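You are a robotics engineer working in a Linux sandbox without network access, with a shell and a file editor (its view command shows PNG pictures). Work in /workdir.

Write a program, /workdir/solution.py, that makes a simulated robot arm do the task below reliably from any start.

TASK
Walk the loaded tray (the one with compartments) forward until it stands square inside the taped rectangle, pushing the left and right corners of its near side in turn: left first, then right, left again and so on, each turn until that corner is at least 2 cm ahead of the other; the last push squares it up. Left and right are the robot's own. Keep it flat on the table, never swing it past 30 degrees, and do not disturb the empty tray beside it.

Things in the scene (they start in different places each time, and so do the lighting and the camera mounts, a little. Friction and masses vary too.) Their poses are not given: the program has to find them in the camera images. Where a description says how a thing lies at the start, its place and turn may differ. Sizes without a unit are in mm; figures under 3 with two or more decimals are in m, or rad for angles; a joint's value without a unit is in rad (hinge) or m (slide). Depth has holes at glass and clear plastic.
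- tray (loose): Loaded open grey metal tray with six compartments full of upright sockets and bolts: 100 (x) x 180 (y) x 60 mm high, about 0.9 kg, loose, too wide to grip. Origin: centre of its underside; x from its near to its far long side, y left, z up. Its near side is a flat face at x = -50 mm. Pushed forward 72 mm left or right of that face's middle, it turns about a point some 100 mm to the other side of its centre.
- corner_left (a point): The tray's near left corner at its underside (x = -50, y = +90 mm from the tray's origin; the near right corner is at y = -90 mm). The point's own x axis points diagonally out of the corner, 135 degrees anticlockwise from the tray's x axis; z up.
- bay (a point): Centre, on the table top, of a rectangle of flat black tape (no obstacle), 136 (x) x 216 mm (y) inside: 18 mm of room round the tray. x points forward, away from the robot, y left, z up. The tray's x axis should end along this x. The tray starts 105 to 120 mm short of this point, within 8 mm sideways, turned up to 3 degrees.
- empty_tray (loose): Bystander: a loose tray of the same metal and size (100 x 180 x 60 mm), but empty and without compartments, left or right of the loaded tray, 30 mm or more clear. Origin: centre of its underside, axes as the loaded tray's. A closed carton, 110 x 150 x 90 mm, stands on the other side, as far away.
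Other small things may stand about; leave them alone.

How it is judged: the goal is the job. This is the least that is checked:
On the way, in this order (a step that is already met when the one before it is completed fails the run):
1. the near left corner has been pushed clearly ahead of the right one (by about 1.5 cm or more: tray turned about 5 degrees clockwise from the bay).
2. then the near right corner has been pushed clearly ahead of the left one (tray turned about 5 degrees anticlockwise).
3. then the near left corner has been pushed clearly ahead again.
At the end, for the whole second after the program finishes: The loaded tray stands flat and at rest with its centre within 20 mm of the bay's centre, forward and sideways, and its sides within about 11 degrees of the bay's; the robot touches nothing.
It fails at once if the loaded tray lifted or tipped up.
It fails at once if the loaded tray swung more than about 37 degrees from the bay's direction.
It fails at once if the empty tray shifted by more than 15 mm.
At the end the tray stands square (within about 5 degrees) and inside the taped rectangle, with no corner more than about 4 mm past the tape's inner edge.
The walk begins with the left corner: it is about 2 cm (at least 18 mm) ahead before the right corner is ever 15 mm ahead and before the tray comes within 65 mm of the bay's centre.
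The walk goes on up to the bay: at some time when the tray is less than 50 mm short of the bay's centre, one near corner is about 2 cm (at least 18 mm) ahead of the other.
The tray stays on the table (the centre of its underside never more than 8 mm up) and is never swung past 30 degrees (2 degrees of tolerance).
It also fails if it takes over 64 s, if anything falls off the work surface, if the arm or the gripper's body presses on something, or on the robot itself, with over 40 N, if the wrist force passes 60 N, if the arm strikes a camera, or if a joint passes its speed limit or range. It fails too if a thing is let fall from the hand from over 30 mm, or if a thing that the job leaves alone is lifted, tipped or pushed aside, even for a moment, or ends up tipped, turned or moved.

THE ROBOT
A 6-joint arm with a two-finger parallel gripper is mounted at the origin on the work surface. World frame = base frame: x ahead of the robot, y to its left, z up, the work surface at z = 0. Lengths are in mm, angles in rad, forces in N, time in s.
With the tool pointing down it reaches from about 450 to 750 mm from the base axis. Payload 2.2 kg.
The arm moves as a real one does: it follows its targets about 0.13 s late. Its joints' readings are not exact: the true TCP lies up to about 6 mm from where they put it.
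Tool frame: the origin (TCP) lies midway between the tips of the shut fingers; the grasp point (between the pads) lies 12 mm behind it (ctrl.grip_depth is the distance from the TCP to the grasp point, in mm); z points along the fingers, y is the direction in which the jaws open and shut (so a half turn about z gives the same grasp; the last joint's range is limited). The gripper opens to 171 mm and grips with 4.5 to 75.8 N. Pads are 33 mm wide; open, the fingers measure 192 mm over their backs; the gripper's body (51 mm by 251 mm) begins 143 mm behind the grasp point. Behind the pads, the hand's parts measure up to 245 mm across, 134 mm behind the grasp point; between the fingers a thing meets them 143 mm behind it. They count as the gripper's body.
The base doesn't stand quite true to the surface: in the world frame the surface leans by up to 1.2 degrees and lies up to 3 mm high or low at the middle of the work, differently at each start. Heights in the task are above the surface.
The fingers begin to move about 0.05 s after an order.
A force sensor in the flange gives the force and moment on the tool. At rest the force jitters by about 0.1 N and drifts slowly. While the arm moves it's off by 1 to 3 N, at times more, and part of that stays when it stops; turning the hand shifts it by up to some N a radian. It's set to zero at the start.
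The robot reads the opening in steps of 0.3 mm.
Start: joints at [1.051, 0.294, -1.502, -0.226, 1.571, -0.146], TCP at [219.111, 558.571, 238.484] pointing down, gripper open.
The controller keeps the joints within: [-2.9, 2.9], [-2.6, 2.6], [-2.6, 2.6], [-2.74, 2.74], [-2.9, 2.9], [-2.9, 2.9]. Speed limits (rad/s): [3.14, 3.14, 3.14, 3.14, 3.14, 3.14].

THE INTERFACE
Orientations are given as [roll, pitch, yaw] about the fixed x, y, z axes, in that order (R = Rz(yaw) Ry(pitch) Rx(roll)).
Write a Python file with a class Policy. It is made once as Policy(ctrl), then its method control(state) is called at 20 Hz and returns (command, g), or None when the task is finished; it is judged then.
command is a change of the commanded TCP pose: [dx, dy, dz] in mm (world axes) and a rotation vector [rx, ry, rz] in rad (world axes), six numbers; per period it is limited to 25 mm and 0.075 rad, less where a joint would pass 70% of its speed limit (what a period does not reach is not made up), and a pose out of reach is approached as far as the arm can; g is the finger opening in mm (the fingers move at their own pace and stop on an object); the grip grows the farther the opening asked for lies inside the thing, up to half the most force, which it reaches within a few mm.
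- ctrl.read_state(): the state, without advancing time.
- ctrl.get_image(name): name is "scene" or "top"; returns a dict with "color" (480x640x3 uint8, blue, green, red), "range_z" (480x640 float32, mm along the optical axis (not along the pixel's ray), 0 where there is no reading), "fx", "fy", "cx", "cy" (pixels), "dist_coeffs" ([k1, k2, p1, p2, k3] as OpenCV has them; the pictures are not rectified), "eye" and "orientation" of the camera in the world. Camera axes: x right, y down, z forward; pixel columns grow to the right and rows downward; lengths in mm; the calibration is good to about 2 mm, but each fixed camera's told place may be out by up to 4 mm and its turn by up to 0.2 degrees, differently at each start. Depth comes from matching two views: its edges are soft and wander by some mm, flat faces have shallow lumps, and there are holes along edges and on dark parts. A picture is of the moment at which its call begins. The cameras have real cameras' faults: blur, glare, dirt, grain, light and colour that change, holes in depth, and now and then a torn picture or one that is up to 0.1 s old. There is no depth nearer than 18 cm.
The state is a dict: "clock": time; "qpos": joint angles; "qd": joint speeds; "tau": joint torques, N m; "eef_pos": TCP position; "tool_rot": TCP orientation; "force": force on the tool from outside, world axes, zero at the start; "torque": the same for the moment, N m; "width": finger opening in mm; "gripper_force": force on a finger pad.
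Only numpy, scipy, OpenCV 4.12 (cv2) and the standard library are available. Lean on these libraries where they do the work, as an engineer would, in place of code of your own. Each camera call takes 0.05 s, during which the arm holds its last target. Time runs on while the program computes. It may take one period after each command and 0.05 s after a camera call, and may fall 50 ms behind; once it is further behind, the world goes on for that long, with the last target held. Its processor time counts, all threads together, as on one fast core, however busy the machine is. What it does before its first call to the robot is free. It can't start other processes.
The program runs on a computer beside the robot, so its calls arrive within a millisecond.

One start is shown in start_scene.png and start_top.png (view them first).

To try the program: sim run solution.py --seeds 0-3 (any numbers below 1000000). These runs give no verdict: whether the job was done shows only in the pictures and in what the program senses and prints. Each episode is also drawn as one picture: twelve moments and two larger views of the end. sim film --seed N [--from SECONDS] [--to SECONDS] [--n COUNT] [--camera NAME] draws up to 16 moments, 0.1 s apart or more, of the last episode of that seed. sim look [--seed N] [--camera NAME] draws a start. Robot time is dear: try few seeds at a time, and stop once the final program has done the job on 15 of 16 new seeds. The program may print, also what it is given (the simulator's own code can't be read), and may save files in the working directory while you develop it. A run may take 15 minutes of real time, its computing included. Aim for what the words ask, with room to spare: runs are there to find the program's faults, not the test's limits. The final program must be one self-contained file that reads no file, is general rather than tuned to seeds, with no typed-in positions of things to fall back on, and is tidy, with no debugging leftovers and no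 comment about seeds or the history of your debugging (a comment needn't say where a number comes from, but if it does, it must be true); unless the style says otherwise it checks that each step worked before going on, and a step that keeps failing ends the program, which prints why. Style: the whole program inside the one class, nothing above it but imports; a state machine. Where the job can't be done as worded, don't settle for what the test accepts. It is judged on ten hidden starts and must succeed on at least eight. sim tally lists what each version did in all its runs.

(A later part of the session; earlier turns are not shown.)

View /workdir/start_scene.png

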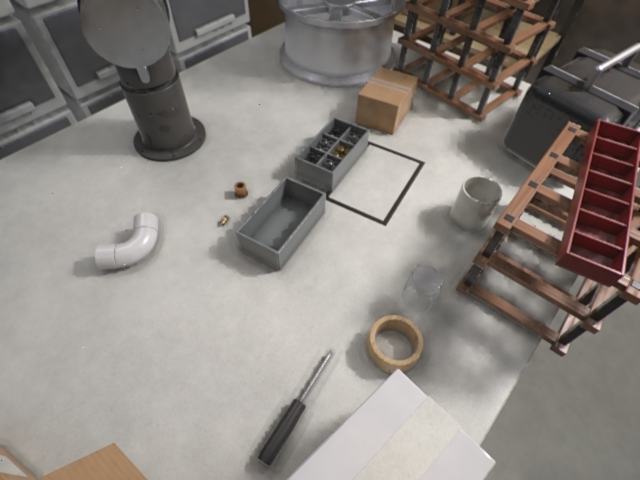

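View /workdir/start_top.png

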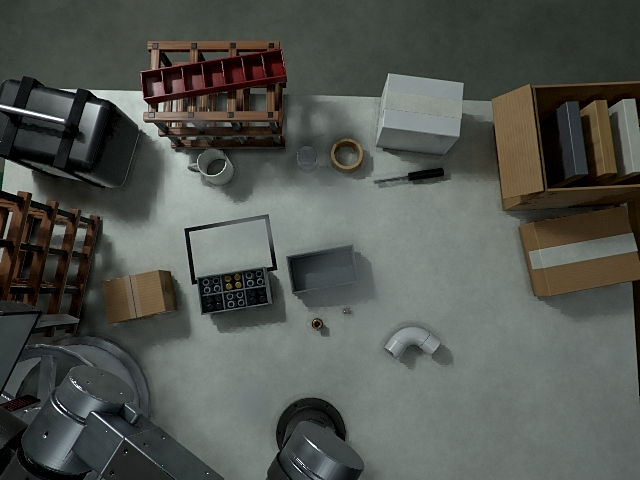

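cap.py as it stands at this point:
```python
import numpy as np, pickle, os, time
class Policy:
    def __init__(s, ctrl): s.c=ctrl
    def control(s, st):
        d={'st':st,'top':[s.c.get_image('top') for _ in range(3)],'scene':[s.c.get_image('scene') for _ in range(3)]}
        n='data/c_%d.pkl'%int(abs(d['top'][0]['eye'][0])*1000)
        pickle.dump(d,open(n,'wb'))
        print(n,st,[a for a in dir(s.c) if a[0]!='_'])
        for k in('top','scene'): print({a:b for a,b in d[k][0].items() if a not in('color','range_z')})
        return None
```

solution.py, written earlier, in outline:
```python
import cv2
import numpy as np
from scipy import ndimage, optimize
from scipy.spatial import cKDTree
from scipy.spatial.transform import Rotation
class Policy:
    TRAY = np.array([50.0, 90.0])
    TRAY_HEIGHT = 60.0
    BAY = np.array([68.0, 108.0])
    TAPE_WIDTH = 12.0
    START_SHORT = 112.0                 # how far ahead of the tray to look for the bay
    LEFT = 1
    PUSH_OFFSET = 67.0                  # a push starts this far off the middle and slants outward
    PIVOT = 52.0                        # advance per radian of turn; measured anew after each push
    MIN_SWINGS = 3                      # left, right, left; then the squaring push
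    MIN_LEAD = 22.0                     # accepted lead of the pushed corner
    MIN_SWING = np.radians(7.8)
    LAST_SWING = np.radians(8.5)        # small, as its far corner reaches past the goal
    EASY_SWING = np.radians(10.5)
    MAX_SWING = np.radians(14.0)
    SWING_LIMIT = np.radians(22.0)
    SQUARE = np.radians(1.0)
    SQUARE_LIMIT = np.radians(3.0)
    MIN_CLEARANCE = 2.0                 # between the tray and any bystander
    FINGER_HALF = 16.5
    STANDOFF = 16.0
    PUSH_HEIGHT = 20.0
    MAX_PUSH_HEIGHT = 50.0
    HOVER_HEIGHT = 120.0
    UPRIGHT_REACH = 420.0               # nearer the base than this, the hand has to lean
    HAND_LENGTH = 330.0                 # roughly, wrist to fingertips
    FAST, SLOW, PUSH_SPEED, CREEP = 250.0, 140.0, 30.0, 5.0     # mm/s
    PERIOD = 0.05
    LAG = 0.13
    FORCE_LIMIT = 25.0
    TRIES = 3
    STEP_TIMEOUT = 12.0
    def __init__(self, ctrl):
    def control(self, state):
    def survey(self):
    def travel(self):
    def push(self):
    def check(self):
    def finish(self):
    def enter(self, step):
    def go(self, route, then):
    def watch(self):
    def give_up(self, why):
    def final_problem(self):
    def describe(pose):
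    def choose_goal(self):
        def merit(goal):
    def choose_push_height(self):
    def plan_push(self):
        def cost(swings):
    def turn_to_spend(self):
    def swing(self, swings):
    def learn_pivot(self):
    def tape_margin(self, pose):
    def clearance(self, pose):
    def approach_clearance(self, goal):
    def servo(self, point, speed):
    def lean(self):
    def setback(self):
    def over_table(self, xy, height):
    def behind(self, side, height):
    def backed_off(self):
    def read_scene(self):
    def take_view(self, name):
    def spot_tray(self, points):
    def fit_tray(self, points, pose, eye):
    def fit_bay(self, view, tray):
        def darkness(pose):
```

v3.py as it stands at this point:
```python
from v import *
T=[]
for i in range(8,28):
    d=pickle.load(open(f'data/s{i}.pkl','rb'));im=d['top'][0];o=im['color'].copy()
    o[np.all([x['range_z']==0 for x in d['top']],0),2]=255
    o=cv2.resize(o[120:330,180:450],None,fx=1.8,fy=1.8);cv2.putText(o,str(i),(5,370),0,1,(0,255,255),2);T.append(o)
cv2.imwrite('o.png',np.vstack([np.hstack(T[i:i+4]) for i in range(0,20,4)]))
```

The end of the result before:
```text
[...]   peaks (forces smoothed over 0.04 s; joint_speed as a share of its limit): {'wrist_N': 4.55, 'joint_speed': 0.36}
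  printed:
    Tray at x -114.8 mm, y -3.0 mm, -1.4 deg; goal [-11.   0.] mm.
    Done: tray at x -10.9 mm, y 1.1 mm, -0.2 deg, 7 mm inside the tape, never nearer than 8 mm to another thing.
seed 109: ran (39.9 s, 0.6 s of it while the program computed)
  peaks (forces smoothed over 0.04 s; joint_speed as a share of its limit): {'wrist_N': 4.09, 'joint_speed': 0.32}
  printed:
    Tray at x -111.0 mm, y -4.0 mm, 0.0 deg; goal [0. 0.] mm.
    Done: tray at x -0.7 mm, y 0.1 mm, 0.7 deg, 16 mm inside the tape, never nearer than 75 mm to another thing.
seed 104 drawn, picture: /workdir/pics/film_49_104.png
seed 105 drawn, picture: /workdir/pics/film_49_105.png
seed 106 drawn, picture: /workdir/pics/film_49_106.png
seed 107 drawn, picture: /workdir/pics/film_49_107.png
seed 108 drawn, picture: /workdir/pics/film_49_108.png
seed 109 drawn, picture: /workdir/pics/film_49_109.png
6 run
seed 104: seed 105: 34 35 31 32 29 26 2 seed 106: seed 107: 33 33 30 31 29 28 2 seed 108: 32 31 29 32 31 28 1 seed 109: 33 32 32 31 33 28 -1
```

```bash
cd /workdir; for s in 103 104 106; do sim run cap.py --seeds $s > cap.log; mv $(grep -o 'data/c_[0-9]*.pkl' cap.log) data/s$s.pkl; done
cat > t4.py <<'E'
import pickle,numpy as np,cv2,sys
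from solution import Policy
T=[]
for i in map(int,sys.argv[1:]):
    d=pickle.load(open(f'data/s{i}.pkl','rb'))
    class C:
        k=0
        def get_image(s,n): s.k+=1;return d[n][s.k%3]
    P=Policy(C());P.read_scene();top=P.take_view('top');b=P.fit_bay(top,np.r_[P.out_of(P.bay,P.tray[:2]),P.bay[2]]);k=3.4
    grid=np.dstack(np.meshgrid(np.arange(100,-10,-1/k),np.arange(135,-135,-1/k),indexing='ij'))
    o=cv2.remap(d['top'][0]['color'],P.project(top,P.out_of(b,grid),0),None,2)
    for a,b,h in P.bystanders: cv2.circle(o,(int((135-b)*k),int((100-a)*k)),1,(0,255,0) if h<12 else (0,0,255),-1)
    for s in(0,-18): cv2.rectangle(o,(int(45*k),int((50-s)*k)),(int(225*k),999),(0,255,255))
    cv2.putText(o,str(i),(400,360),0,1,(0,0,0),2);T.append(o)
    print(i,[round(P.clearance(np.array([-17,y,0.])),1) for y in(-16,-8,0,8,16)],P.choose_goal(),P.goal)
cv2.imwrite('o.png',np.vstack([np.hstack(T[i:i+2]) for i in range(0,len(T),2)]))
E
python3 t4.py 103 104 106 25 19 0
```

View /workdir/o.png

```text
103 [np.float64(0.0), np.float64(0.0), np.float64(0.0), np.float64(0.0), np.float64(0.0)] another thing stands in the bay; the tray cannot be walked in without pushing it None
104 [np.float64(0.0), np.float64(0.0), np.float64(0.0), np.float64(0.0), np.float64(0.0)] another thing stands in the bay; the tray cannot be walked in without pushing it None
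106 [np.float64(0.0), np.float64(0.0), np.float64(0.0), np.float64(0.0), np.float64(0.0)] another thing stands in the bay; the tray cannot be walked in without pushing it None
25 [np.float64(0.0), np.float64(0.0), np.float64(0.0), np.float64(0.0), np.float64(0.0)] another thing stands in the bay; the tray cannot be walked in without pushing it None
19 [np.float64(0.0), np.float64(0.0), np.float64(0.0), np.float64(0.0), np.float64(0.0)] another thing stands in the bay; the tray cannot be walked in without pushing it None
0 [np.float64(0.0), np.float64(0.0), np.float64(0.0), np.float64(0.0), np.float64(0.0)] another thing stands in the bay; the tray cannot be walked in without pushing it None
```

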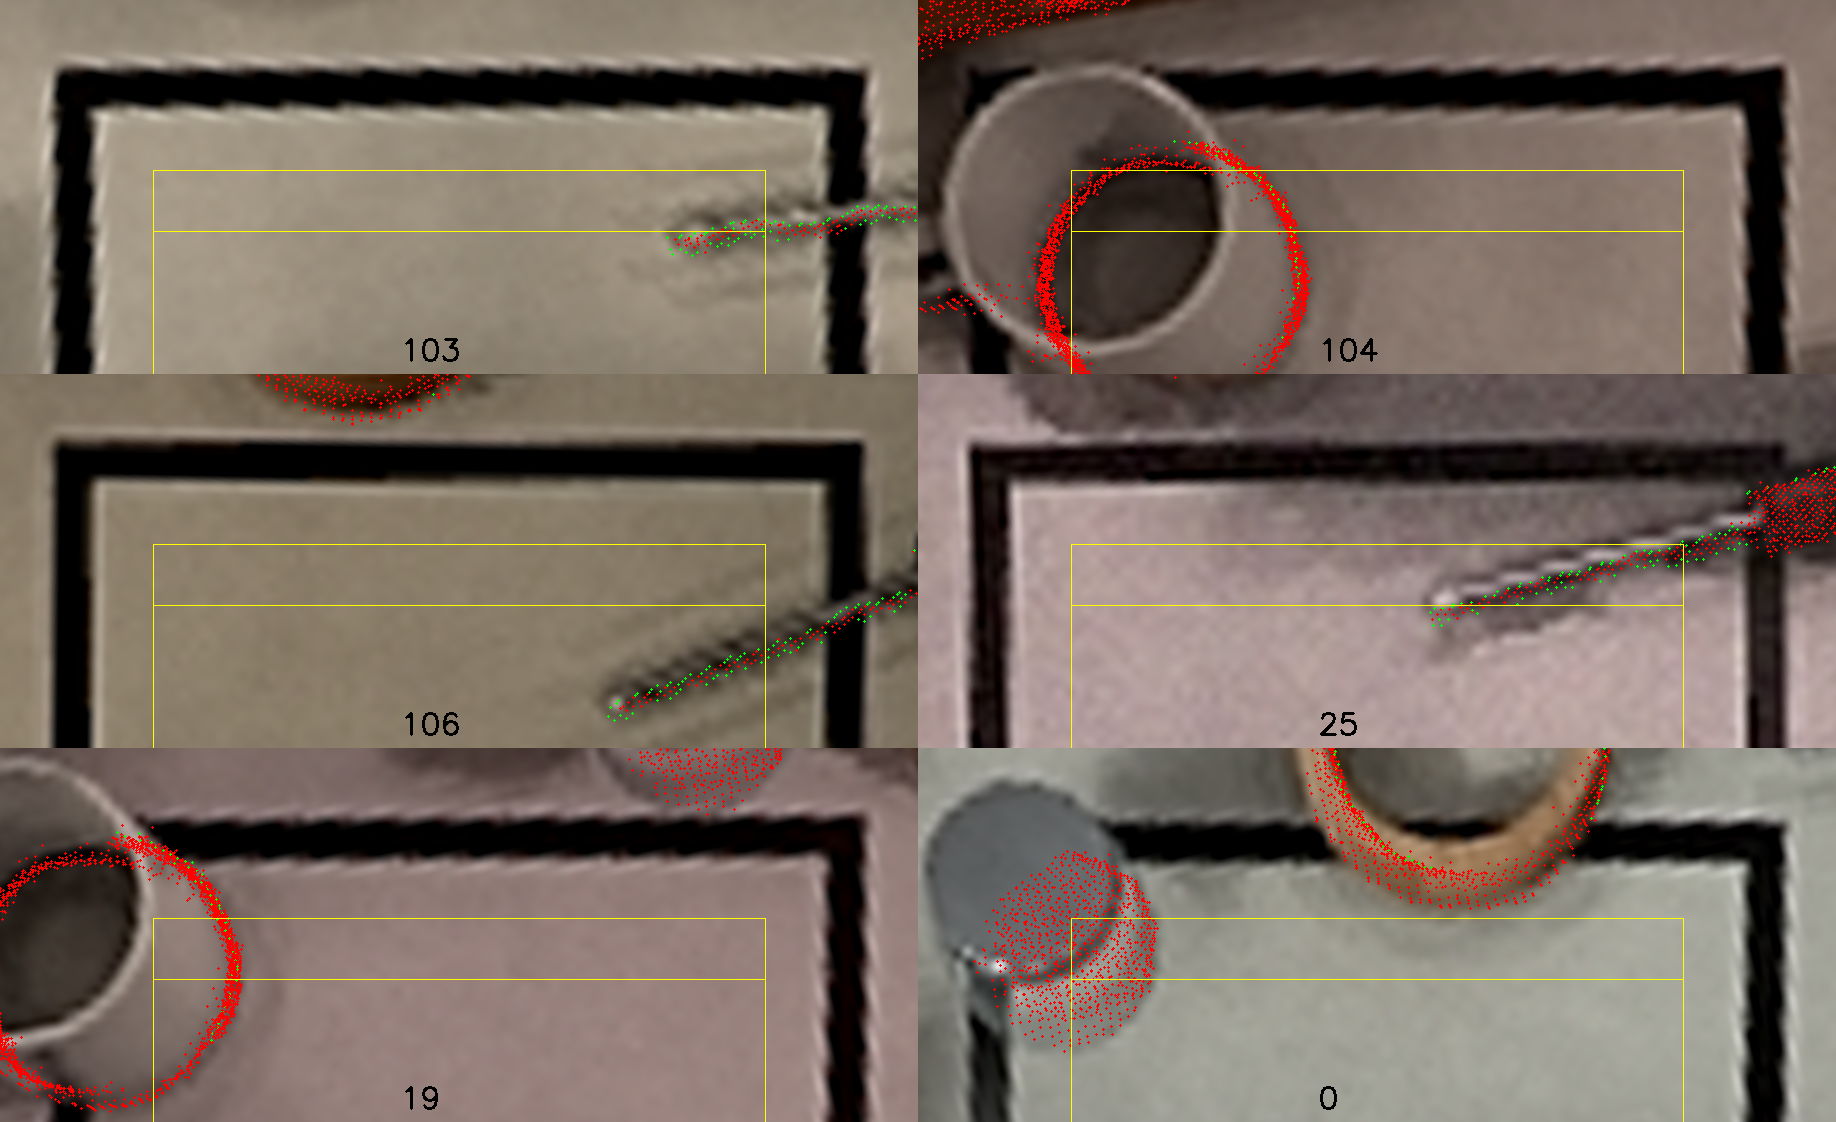

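```bash
cd /workdir; sim run solution.py --seeds 110-115 > r2.log; grep -v 'Pushed\|printed' r2.log; grep -o 'seed [0-9]*:\|lead -\?[0-9]*' r2.log | tr '\n' ' ' | sed 's/lead //g'
```

```text
seed 110: ran (41.62 s, 0.62 s of it while the program computed)
  peaks (forces smoothed over 0.04 s; joint_speed as a share of its limit): {'wrist_N': 4.46, 'joint_speed': 0.36}
    Tray at x -116.7 mm, y 5.4 mm, 1.3 deg; goal [0. 0.] mm.
    Done: tray at x -0.9 mm, y 0.5 mm, -0.2 deg, 17 mm inside the tape, never nearer than 51 mm to another thing.
seed 111: ran (39.9 s, 0.65 s of it while the program computed)
  peaks (forces smoothed over 0.04 s; joint_speed as a share of its limit): {'wrist_N': 4.4, 'joint_speed': 0.36}
    Tray at x -108.4 mm, y -6.8 mm, 2.4 deg; goal [0. 0.] mm.
    Done: tray at x -0.6 mm, y 0.5 mm, -0.2 deg, 17 mm inside the tape, never nearer than 100 mm to another thing.
seed 112: ran (4.9 s, 1.95 s of it while the program computed)
  peaks (forces smoothed over 0.04 s; joint_speed as a share of its limit): {'wrist_N': 0.12, 'joint_speed': 0.0}
    NOT DONE: another thing stands in the bay; the tray cannot be walked in without pushing it.
seed 113: ran (5.08 s, 2.12 s of it while the program computed)
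  peaks (forces smoothed over 0.04 s; joint_speed as a share of its limit): {'wrist_N': 0.09, 'joint_speed': 0.0}
    NOT DONE: another thing stands in the bay; the tray cannot be walked in without pushing it.
seed 114: ran (40.25 s, 0.75 s of it while the program computed)
  peaks (forces smoothed over 0.04 s; joint_speed as a share of its limit): {'wrist_N': 4.54, 'joint_speed': 0.36}
    Tray at x -117.7 mm, y 3.1 mm, -2.3 deg; goal [0. 0.] mm.
    Done: tray at x 0.0 mm, y 0.8 mm, -0.5 deg, 17 mm inside the tape, never nearer than 17 mm to another thing.
seed 115: ran (38.48 s, 0.62 s of it while the program computed)
  peaks (forces smoothed over 0.04 s; joint_speed as a share of its limit): {'wrist_N': 4.52, 'joint_speed': 0.37}
    Tray at x -118.6 mm, y -5.4 mm, -0.8 deg; goal [0. 0.] mm.
    Done: tray at x -0.2 mm, y 0.5 mm, -0.2 deg, 17 mm inside the tape, never nearer than 35 mm to another thing.
seed 110 drawn, picture: /workdir/pics/film_58_110.png
seed 111 drawn, picture: /workdir/pics/film_58_111.png
seed 112 drawn, picture: /workdir/pics/film_58_112.png
seed 113 drawn, picture: /workdir/pics/film_58_113.png
seed 114 drawn, picture: /workdir/pics/film_58_114.png
seed 115 drawn, picture: /workdir/pics/film_58_115.png
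6 run
seed 110: 34 33 35 36 37 26 1 seed 111: 32 34 29 30 29 29 1 seed 112: seed 113: seed 114: 31 35 37 36 36 26 1 seed 115: 37 34 32 32 31 29 1
```

```bash
cd /workdir; for s in 112 113; do sim run cap.py --seeds $s > cap.log; mv $(grep -o 'data/c_[0-9]*.pkl' cap.log) data/s$s.pkl; done; python3 t4.py 112 113
```

View /workdir/o.png

View /workdir/pics/film_49_108.png

```text
112 [np.float64(0.0), np.float64(0.0), np.float64(0.0), np.float64(0.0), np.float64(0.0)] another thing stands in the bay; the tray cannot be walked in without pushing it None
113 [np.float64(0.0), np.float64(0.0), np.float64(0.0), np.float64(0.0), np.float64(0.0)] another thing stands in the bay; the tray cannot be walked in without pushing it None
```

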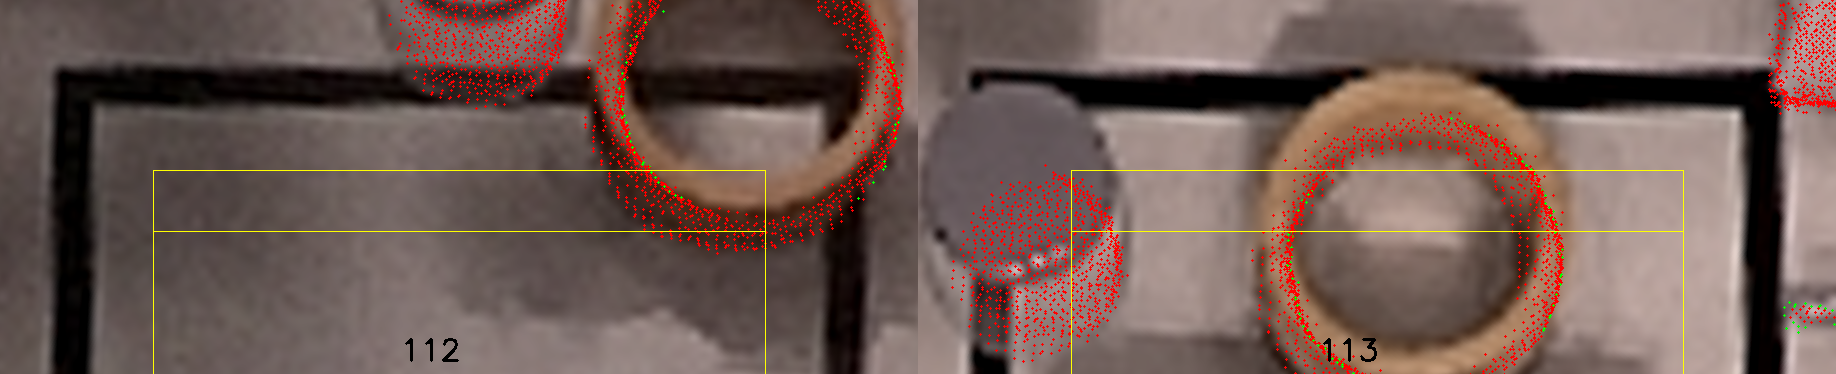

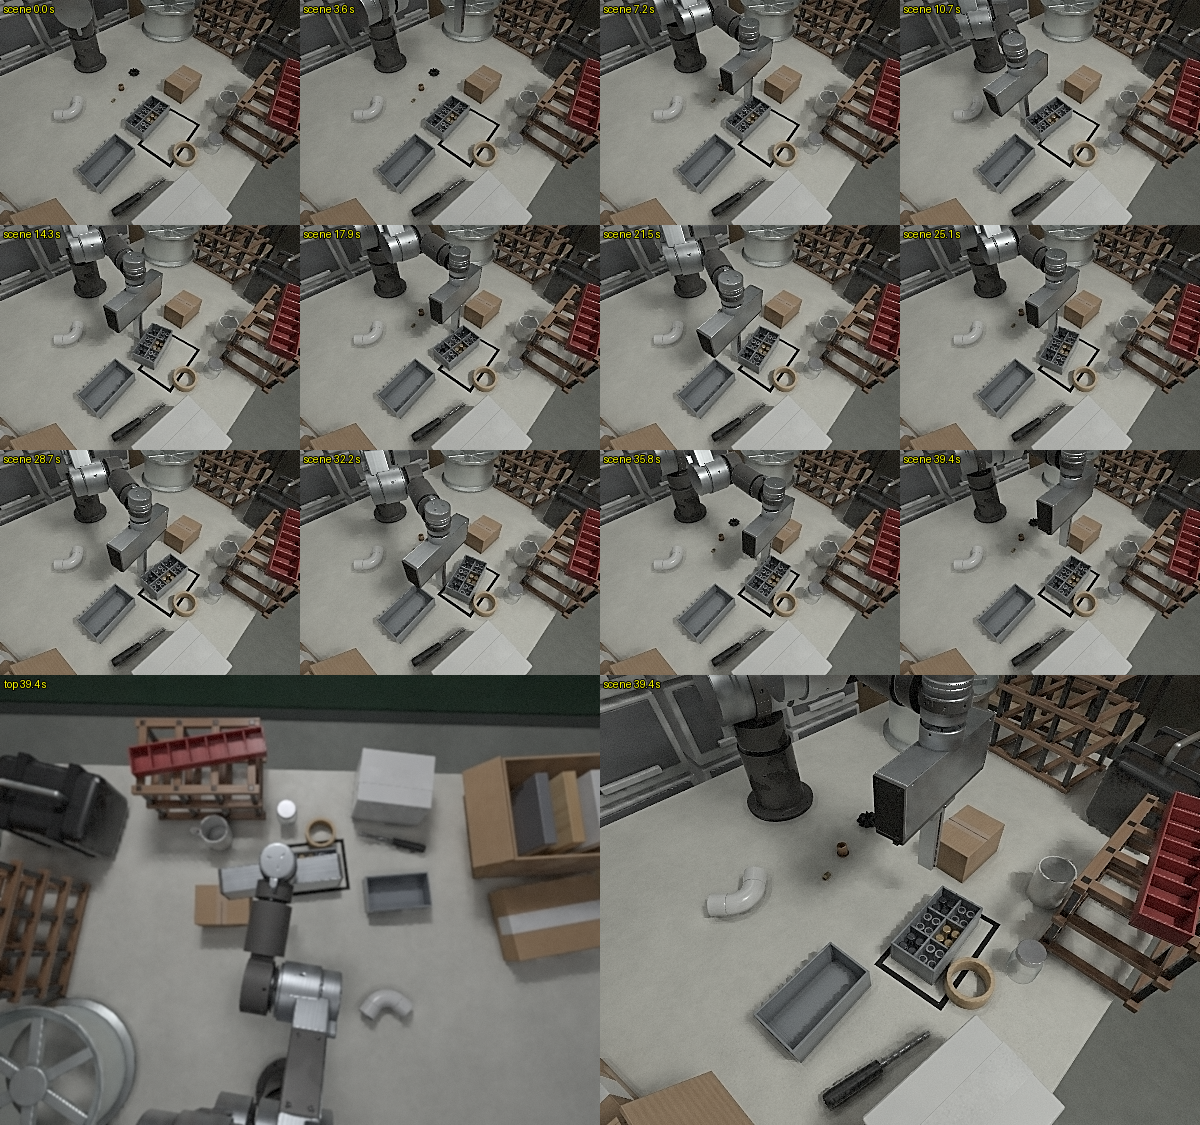

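```bash
cd /workdir; sim run solution.py --seeds 116-121 > r3.log; grep -v 'Pushed\|printed\|drawn' r3.log; grep -o 'seed [0-9]*:\|lead -\?[0-9]*' r3.log | tr '\n' ' ' | sed 's/lead //g'; echo; sim tally
python3 - <<'E'
import cv2,glob,numpy as np
T=[]
for s in range(100,122):
    im=cv2.imread(glob.glob(f'pics/film_*_{s}.png')[0])[810:1090,780:1110].copy();cv2.putText(im,str(s),(5,25),0,.8,(0,255,255),2);T.append(im)
T+=[T[0]*0]*2
cv2.imwrite('o.png',np.vstack([np.hstack(T[i:i+6]) for i in range(0,24,6)]))
E
```

View /workdir/o.png

```text
seed 116: ran (39.88 s, 0.57 s of it while the program computed)
  peaks (forces smoothed over 0.04 s; joint_speed as a share of its limit): {'wrist_N': 4.47, 'joint_speed': 0.36}
    Tray at x -112.0 mm, y 1.0 mm, 0.0 deg; goal [0. 0.] mm.
    Done: tray at x -0.3 mm, y 0.4 mm, -0.2 deg, 17 mm inside the tape, never nearer than 47 mm to another thing.
seed 117: ran (4.93 s, 1.98 s of it while the program computed)
  peaks (forces smoothed over 0.04 s; joint_speed as a share of its limit): {'wrist_N': 0.1, 'joint_speed': 0.0}
    NOT DONE: another thing stands in the bay; the tray cannot be walked in without pushing it.
seed 118: ran (40.95 s, 0.65 s of it while the program computed)
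  peaks (forces smoothed over 0.04 s; joint_speed as a share of its limit): {'wrist_N': 4.48, 'joint_speed': 0.33}
    Tray at x -112.0 mm, y -8.3 mm, 2.5 deg; goal [0. 0.] mm.
    Done: tray at x -0.5 mm, y 0.4 mm, -0.3 deg, 17 mm inside the tape, never nearer than 15 mm to another thing.
seed 119: ran (35.48 s, 0.68 s of it while the program computed)
  peaks (forces smoothed over 0.04 s; joint_speed as a share of its limit): {'wrist_N': 4.52, 'joint_speed': 0.33}
    Tray at x -108.2 mm, y -8.2 mm, -2.7 deg; goal [-13.  -2.] mm.
    Done: tray at x -13.2 mm, y -2.7 mm, 0.3 deg, 4 mm inside the tape, never nearer than 6 mm to another thing.
seed 120: ran (4.86 s, 1.91 s of it while the program computed)
  peaks (forces smoothed over 0.04 s; joint_speed as a share of its limit): {'wrist_N': 0.1, 'joint_speed': 0.0}
    NOT DONE: another thing stands in the bay; the tray cannot be walked in without pushing it.
seed 121: ran (4.94 s, 1.99 s of it while the program computed)
  peaks (forces smoothed over 0.04 s; joint_speed as a share of its limit): {'wrist_N': 0.31, 'joint_speed': 0.0}
    NOT DONE: another thing stands in the bay; the tray cannot be walked in without pushing it.
6 run
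seed 116: 35 32 33 34 32 28 1 seed 117: seed 118: 33 36 31 36 32 28 1 seed 119: 37 35 31 34 28 1 seed 120: seed 121: 
version 1, cap.py: 33 runs, on seeds 0-27,103-104,106,112-113; peak wrist force 0 N, highest fall 0 mm, largest shift of a thing to be left alone 0 mm
version 2, dbg.py: 2 runs, on seeds 4-5; peak wrist force 4 N, highest fall 0 mm, largest shift of a thing to be left alone 0 mm
version 3, dbg.py: 3 runs, on seeds 3-5; peak wrist force 4 N, highest fall 0 mm, largest shift of a thing to be left alone 0 mm
version 4, solution.py: 3 runs, on seeds 8,12,16; peak wrist force 5 N, highest fall 0 mm, largest shift of a thing to be left alone 0 mm
version 5, dbg.py: 1 runs, on seeds 8; peak wrist force 5 N, highest fall 0 mm, largest shift of a thing to be left alone 0 mm
version 6, dbg.py: 2 runs, on seeds 1,8; peak wrist force 5 N, highest fall 0 mm, largest shift of a thing to be left alone 0 mm
version 7, solution.py as it stands: 22 runs, on seeds 100-121; peak wrist force 4 N, highest fall 0 mm, largest shift of a thing to be left alone 0 mm
```

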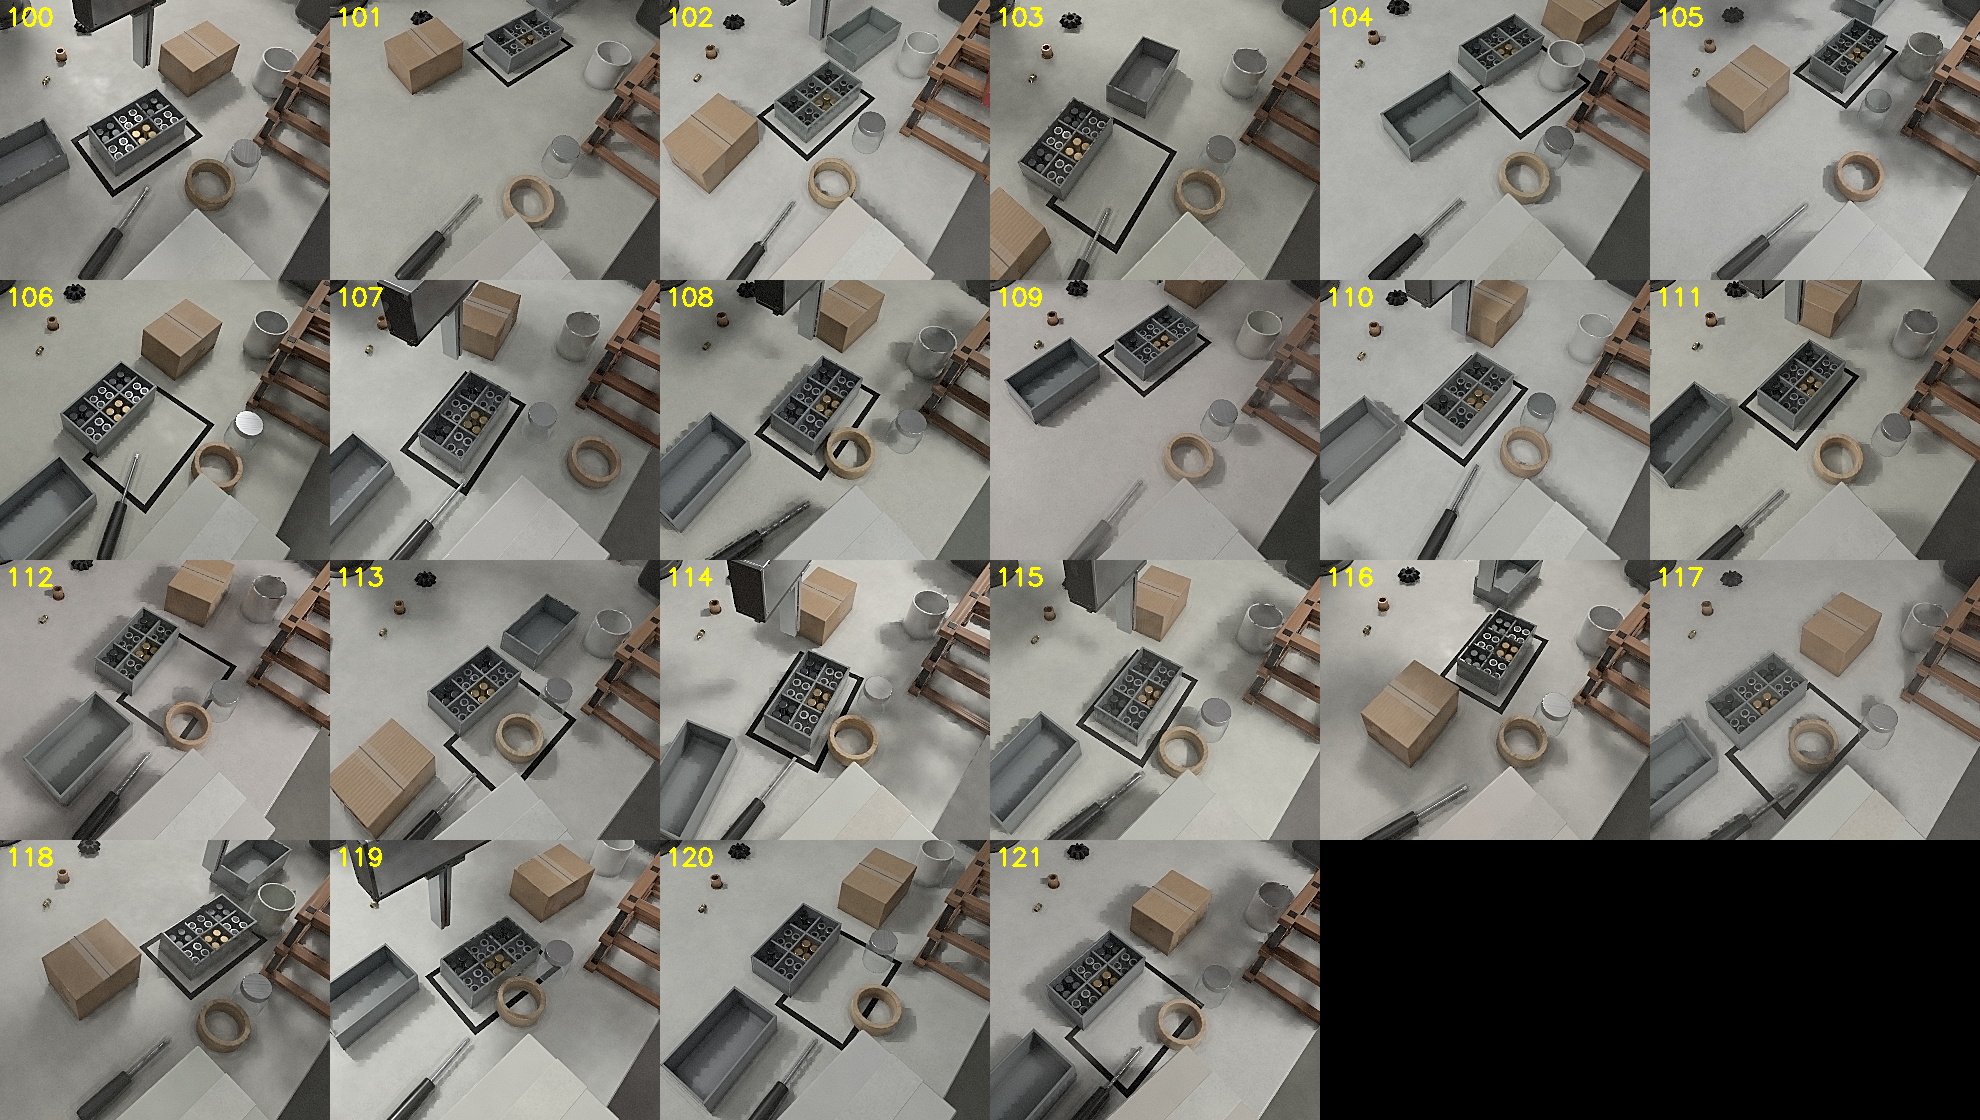

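```bash
cd /workdir; for s in 117 120 121; do sim run cap.py --seeds $s > cap.log; mv $(grep -o 'data/c_[0-9]*.pkl' cap.log) data/s$s.pkl; done
cat > t5.py <<'E'
import pickle,numpy as np
from solution import Policy
for i in (0,16,19,25,103,104,106,112,113,117,120,121):
    d=pickle.load(open(f'data/s{i}.pkl','rb'))
    class C:
        k=0
        def get_image(s,n): s.k+=1;return d[n][s.k%3]
    P=Policy(C());P.read_scene()
    def reach(y):
        x=-110.
        while x<0 and P.clearance(np.array([x+.5,y,0.]))>0: x+=.5
        return x
    print(i,'furthest square position without contact (needs >= -18):',max((reach(y),y) for y in range(-18,19,3)),'at y=0:',reach(0))
E
python3 t5.py
```

```text
0 furthest square position without contact (needs >= -18): (-27.5, -18) at y=0: -37.0
16 furthest square position without contact (needs >= -18): (-60.5, 18) at y=0: -60.5
19 furthest square position without contact (needs >= -18): (-35.5, -18) at y=0: -53.0
25 furthest square position without contact (needs >= -18): (-24.5, 18) at y=0: -24.5
103 furthest square position without contact (needs >= -18): (-25.5, 18) at y=0: -25.5
104 furthest square position without contact (needs >= -18): (-73.0, 18) at y=0: -73.0
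106 furthest square position without contact (needs >= -18): (-52.0, 18) at y=0: -52.0
112 furthest square position without contact (needs >= -18): (-22.5, 18) at y=0: -24.5
113 furthest square position without contact (needs >= -18): (-73.5, 18) at y=0: -73.5
117 furthest square position without contact (needs >= -18): (-68.0, 18) at y=0: -68.0
120 furthest square position without contact (needs >= -18): (-36.5, -18) at y=0: -43.5
121 furthest square position without contact (needs >= -18): (-26.0, 18) at y=0: -26.0
```

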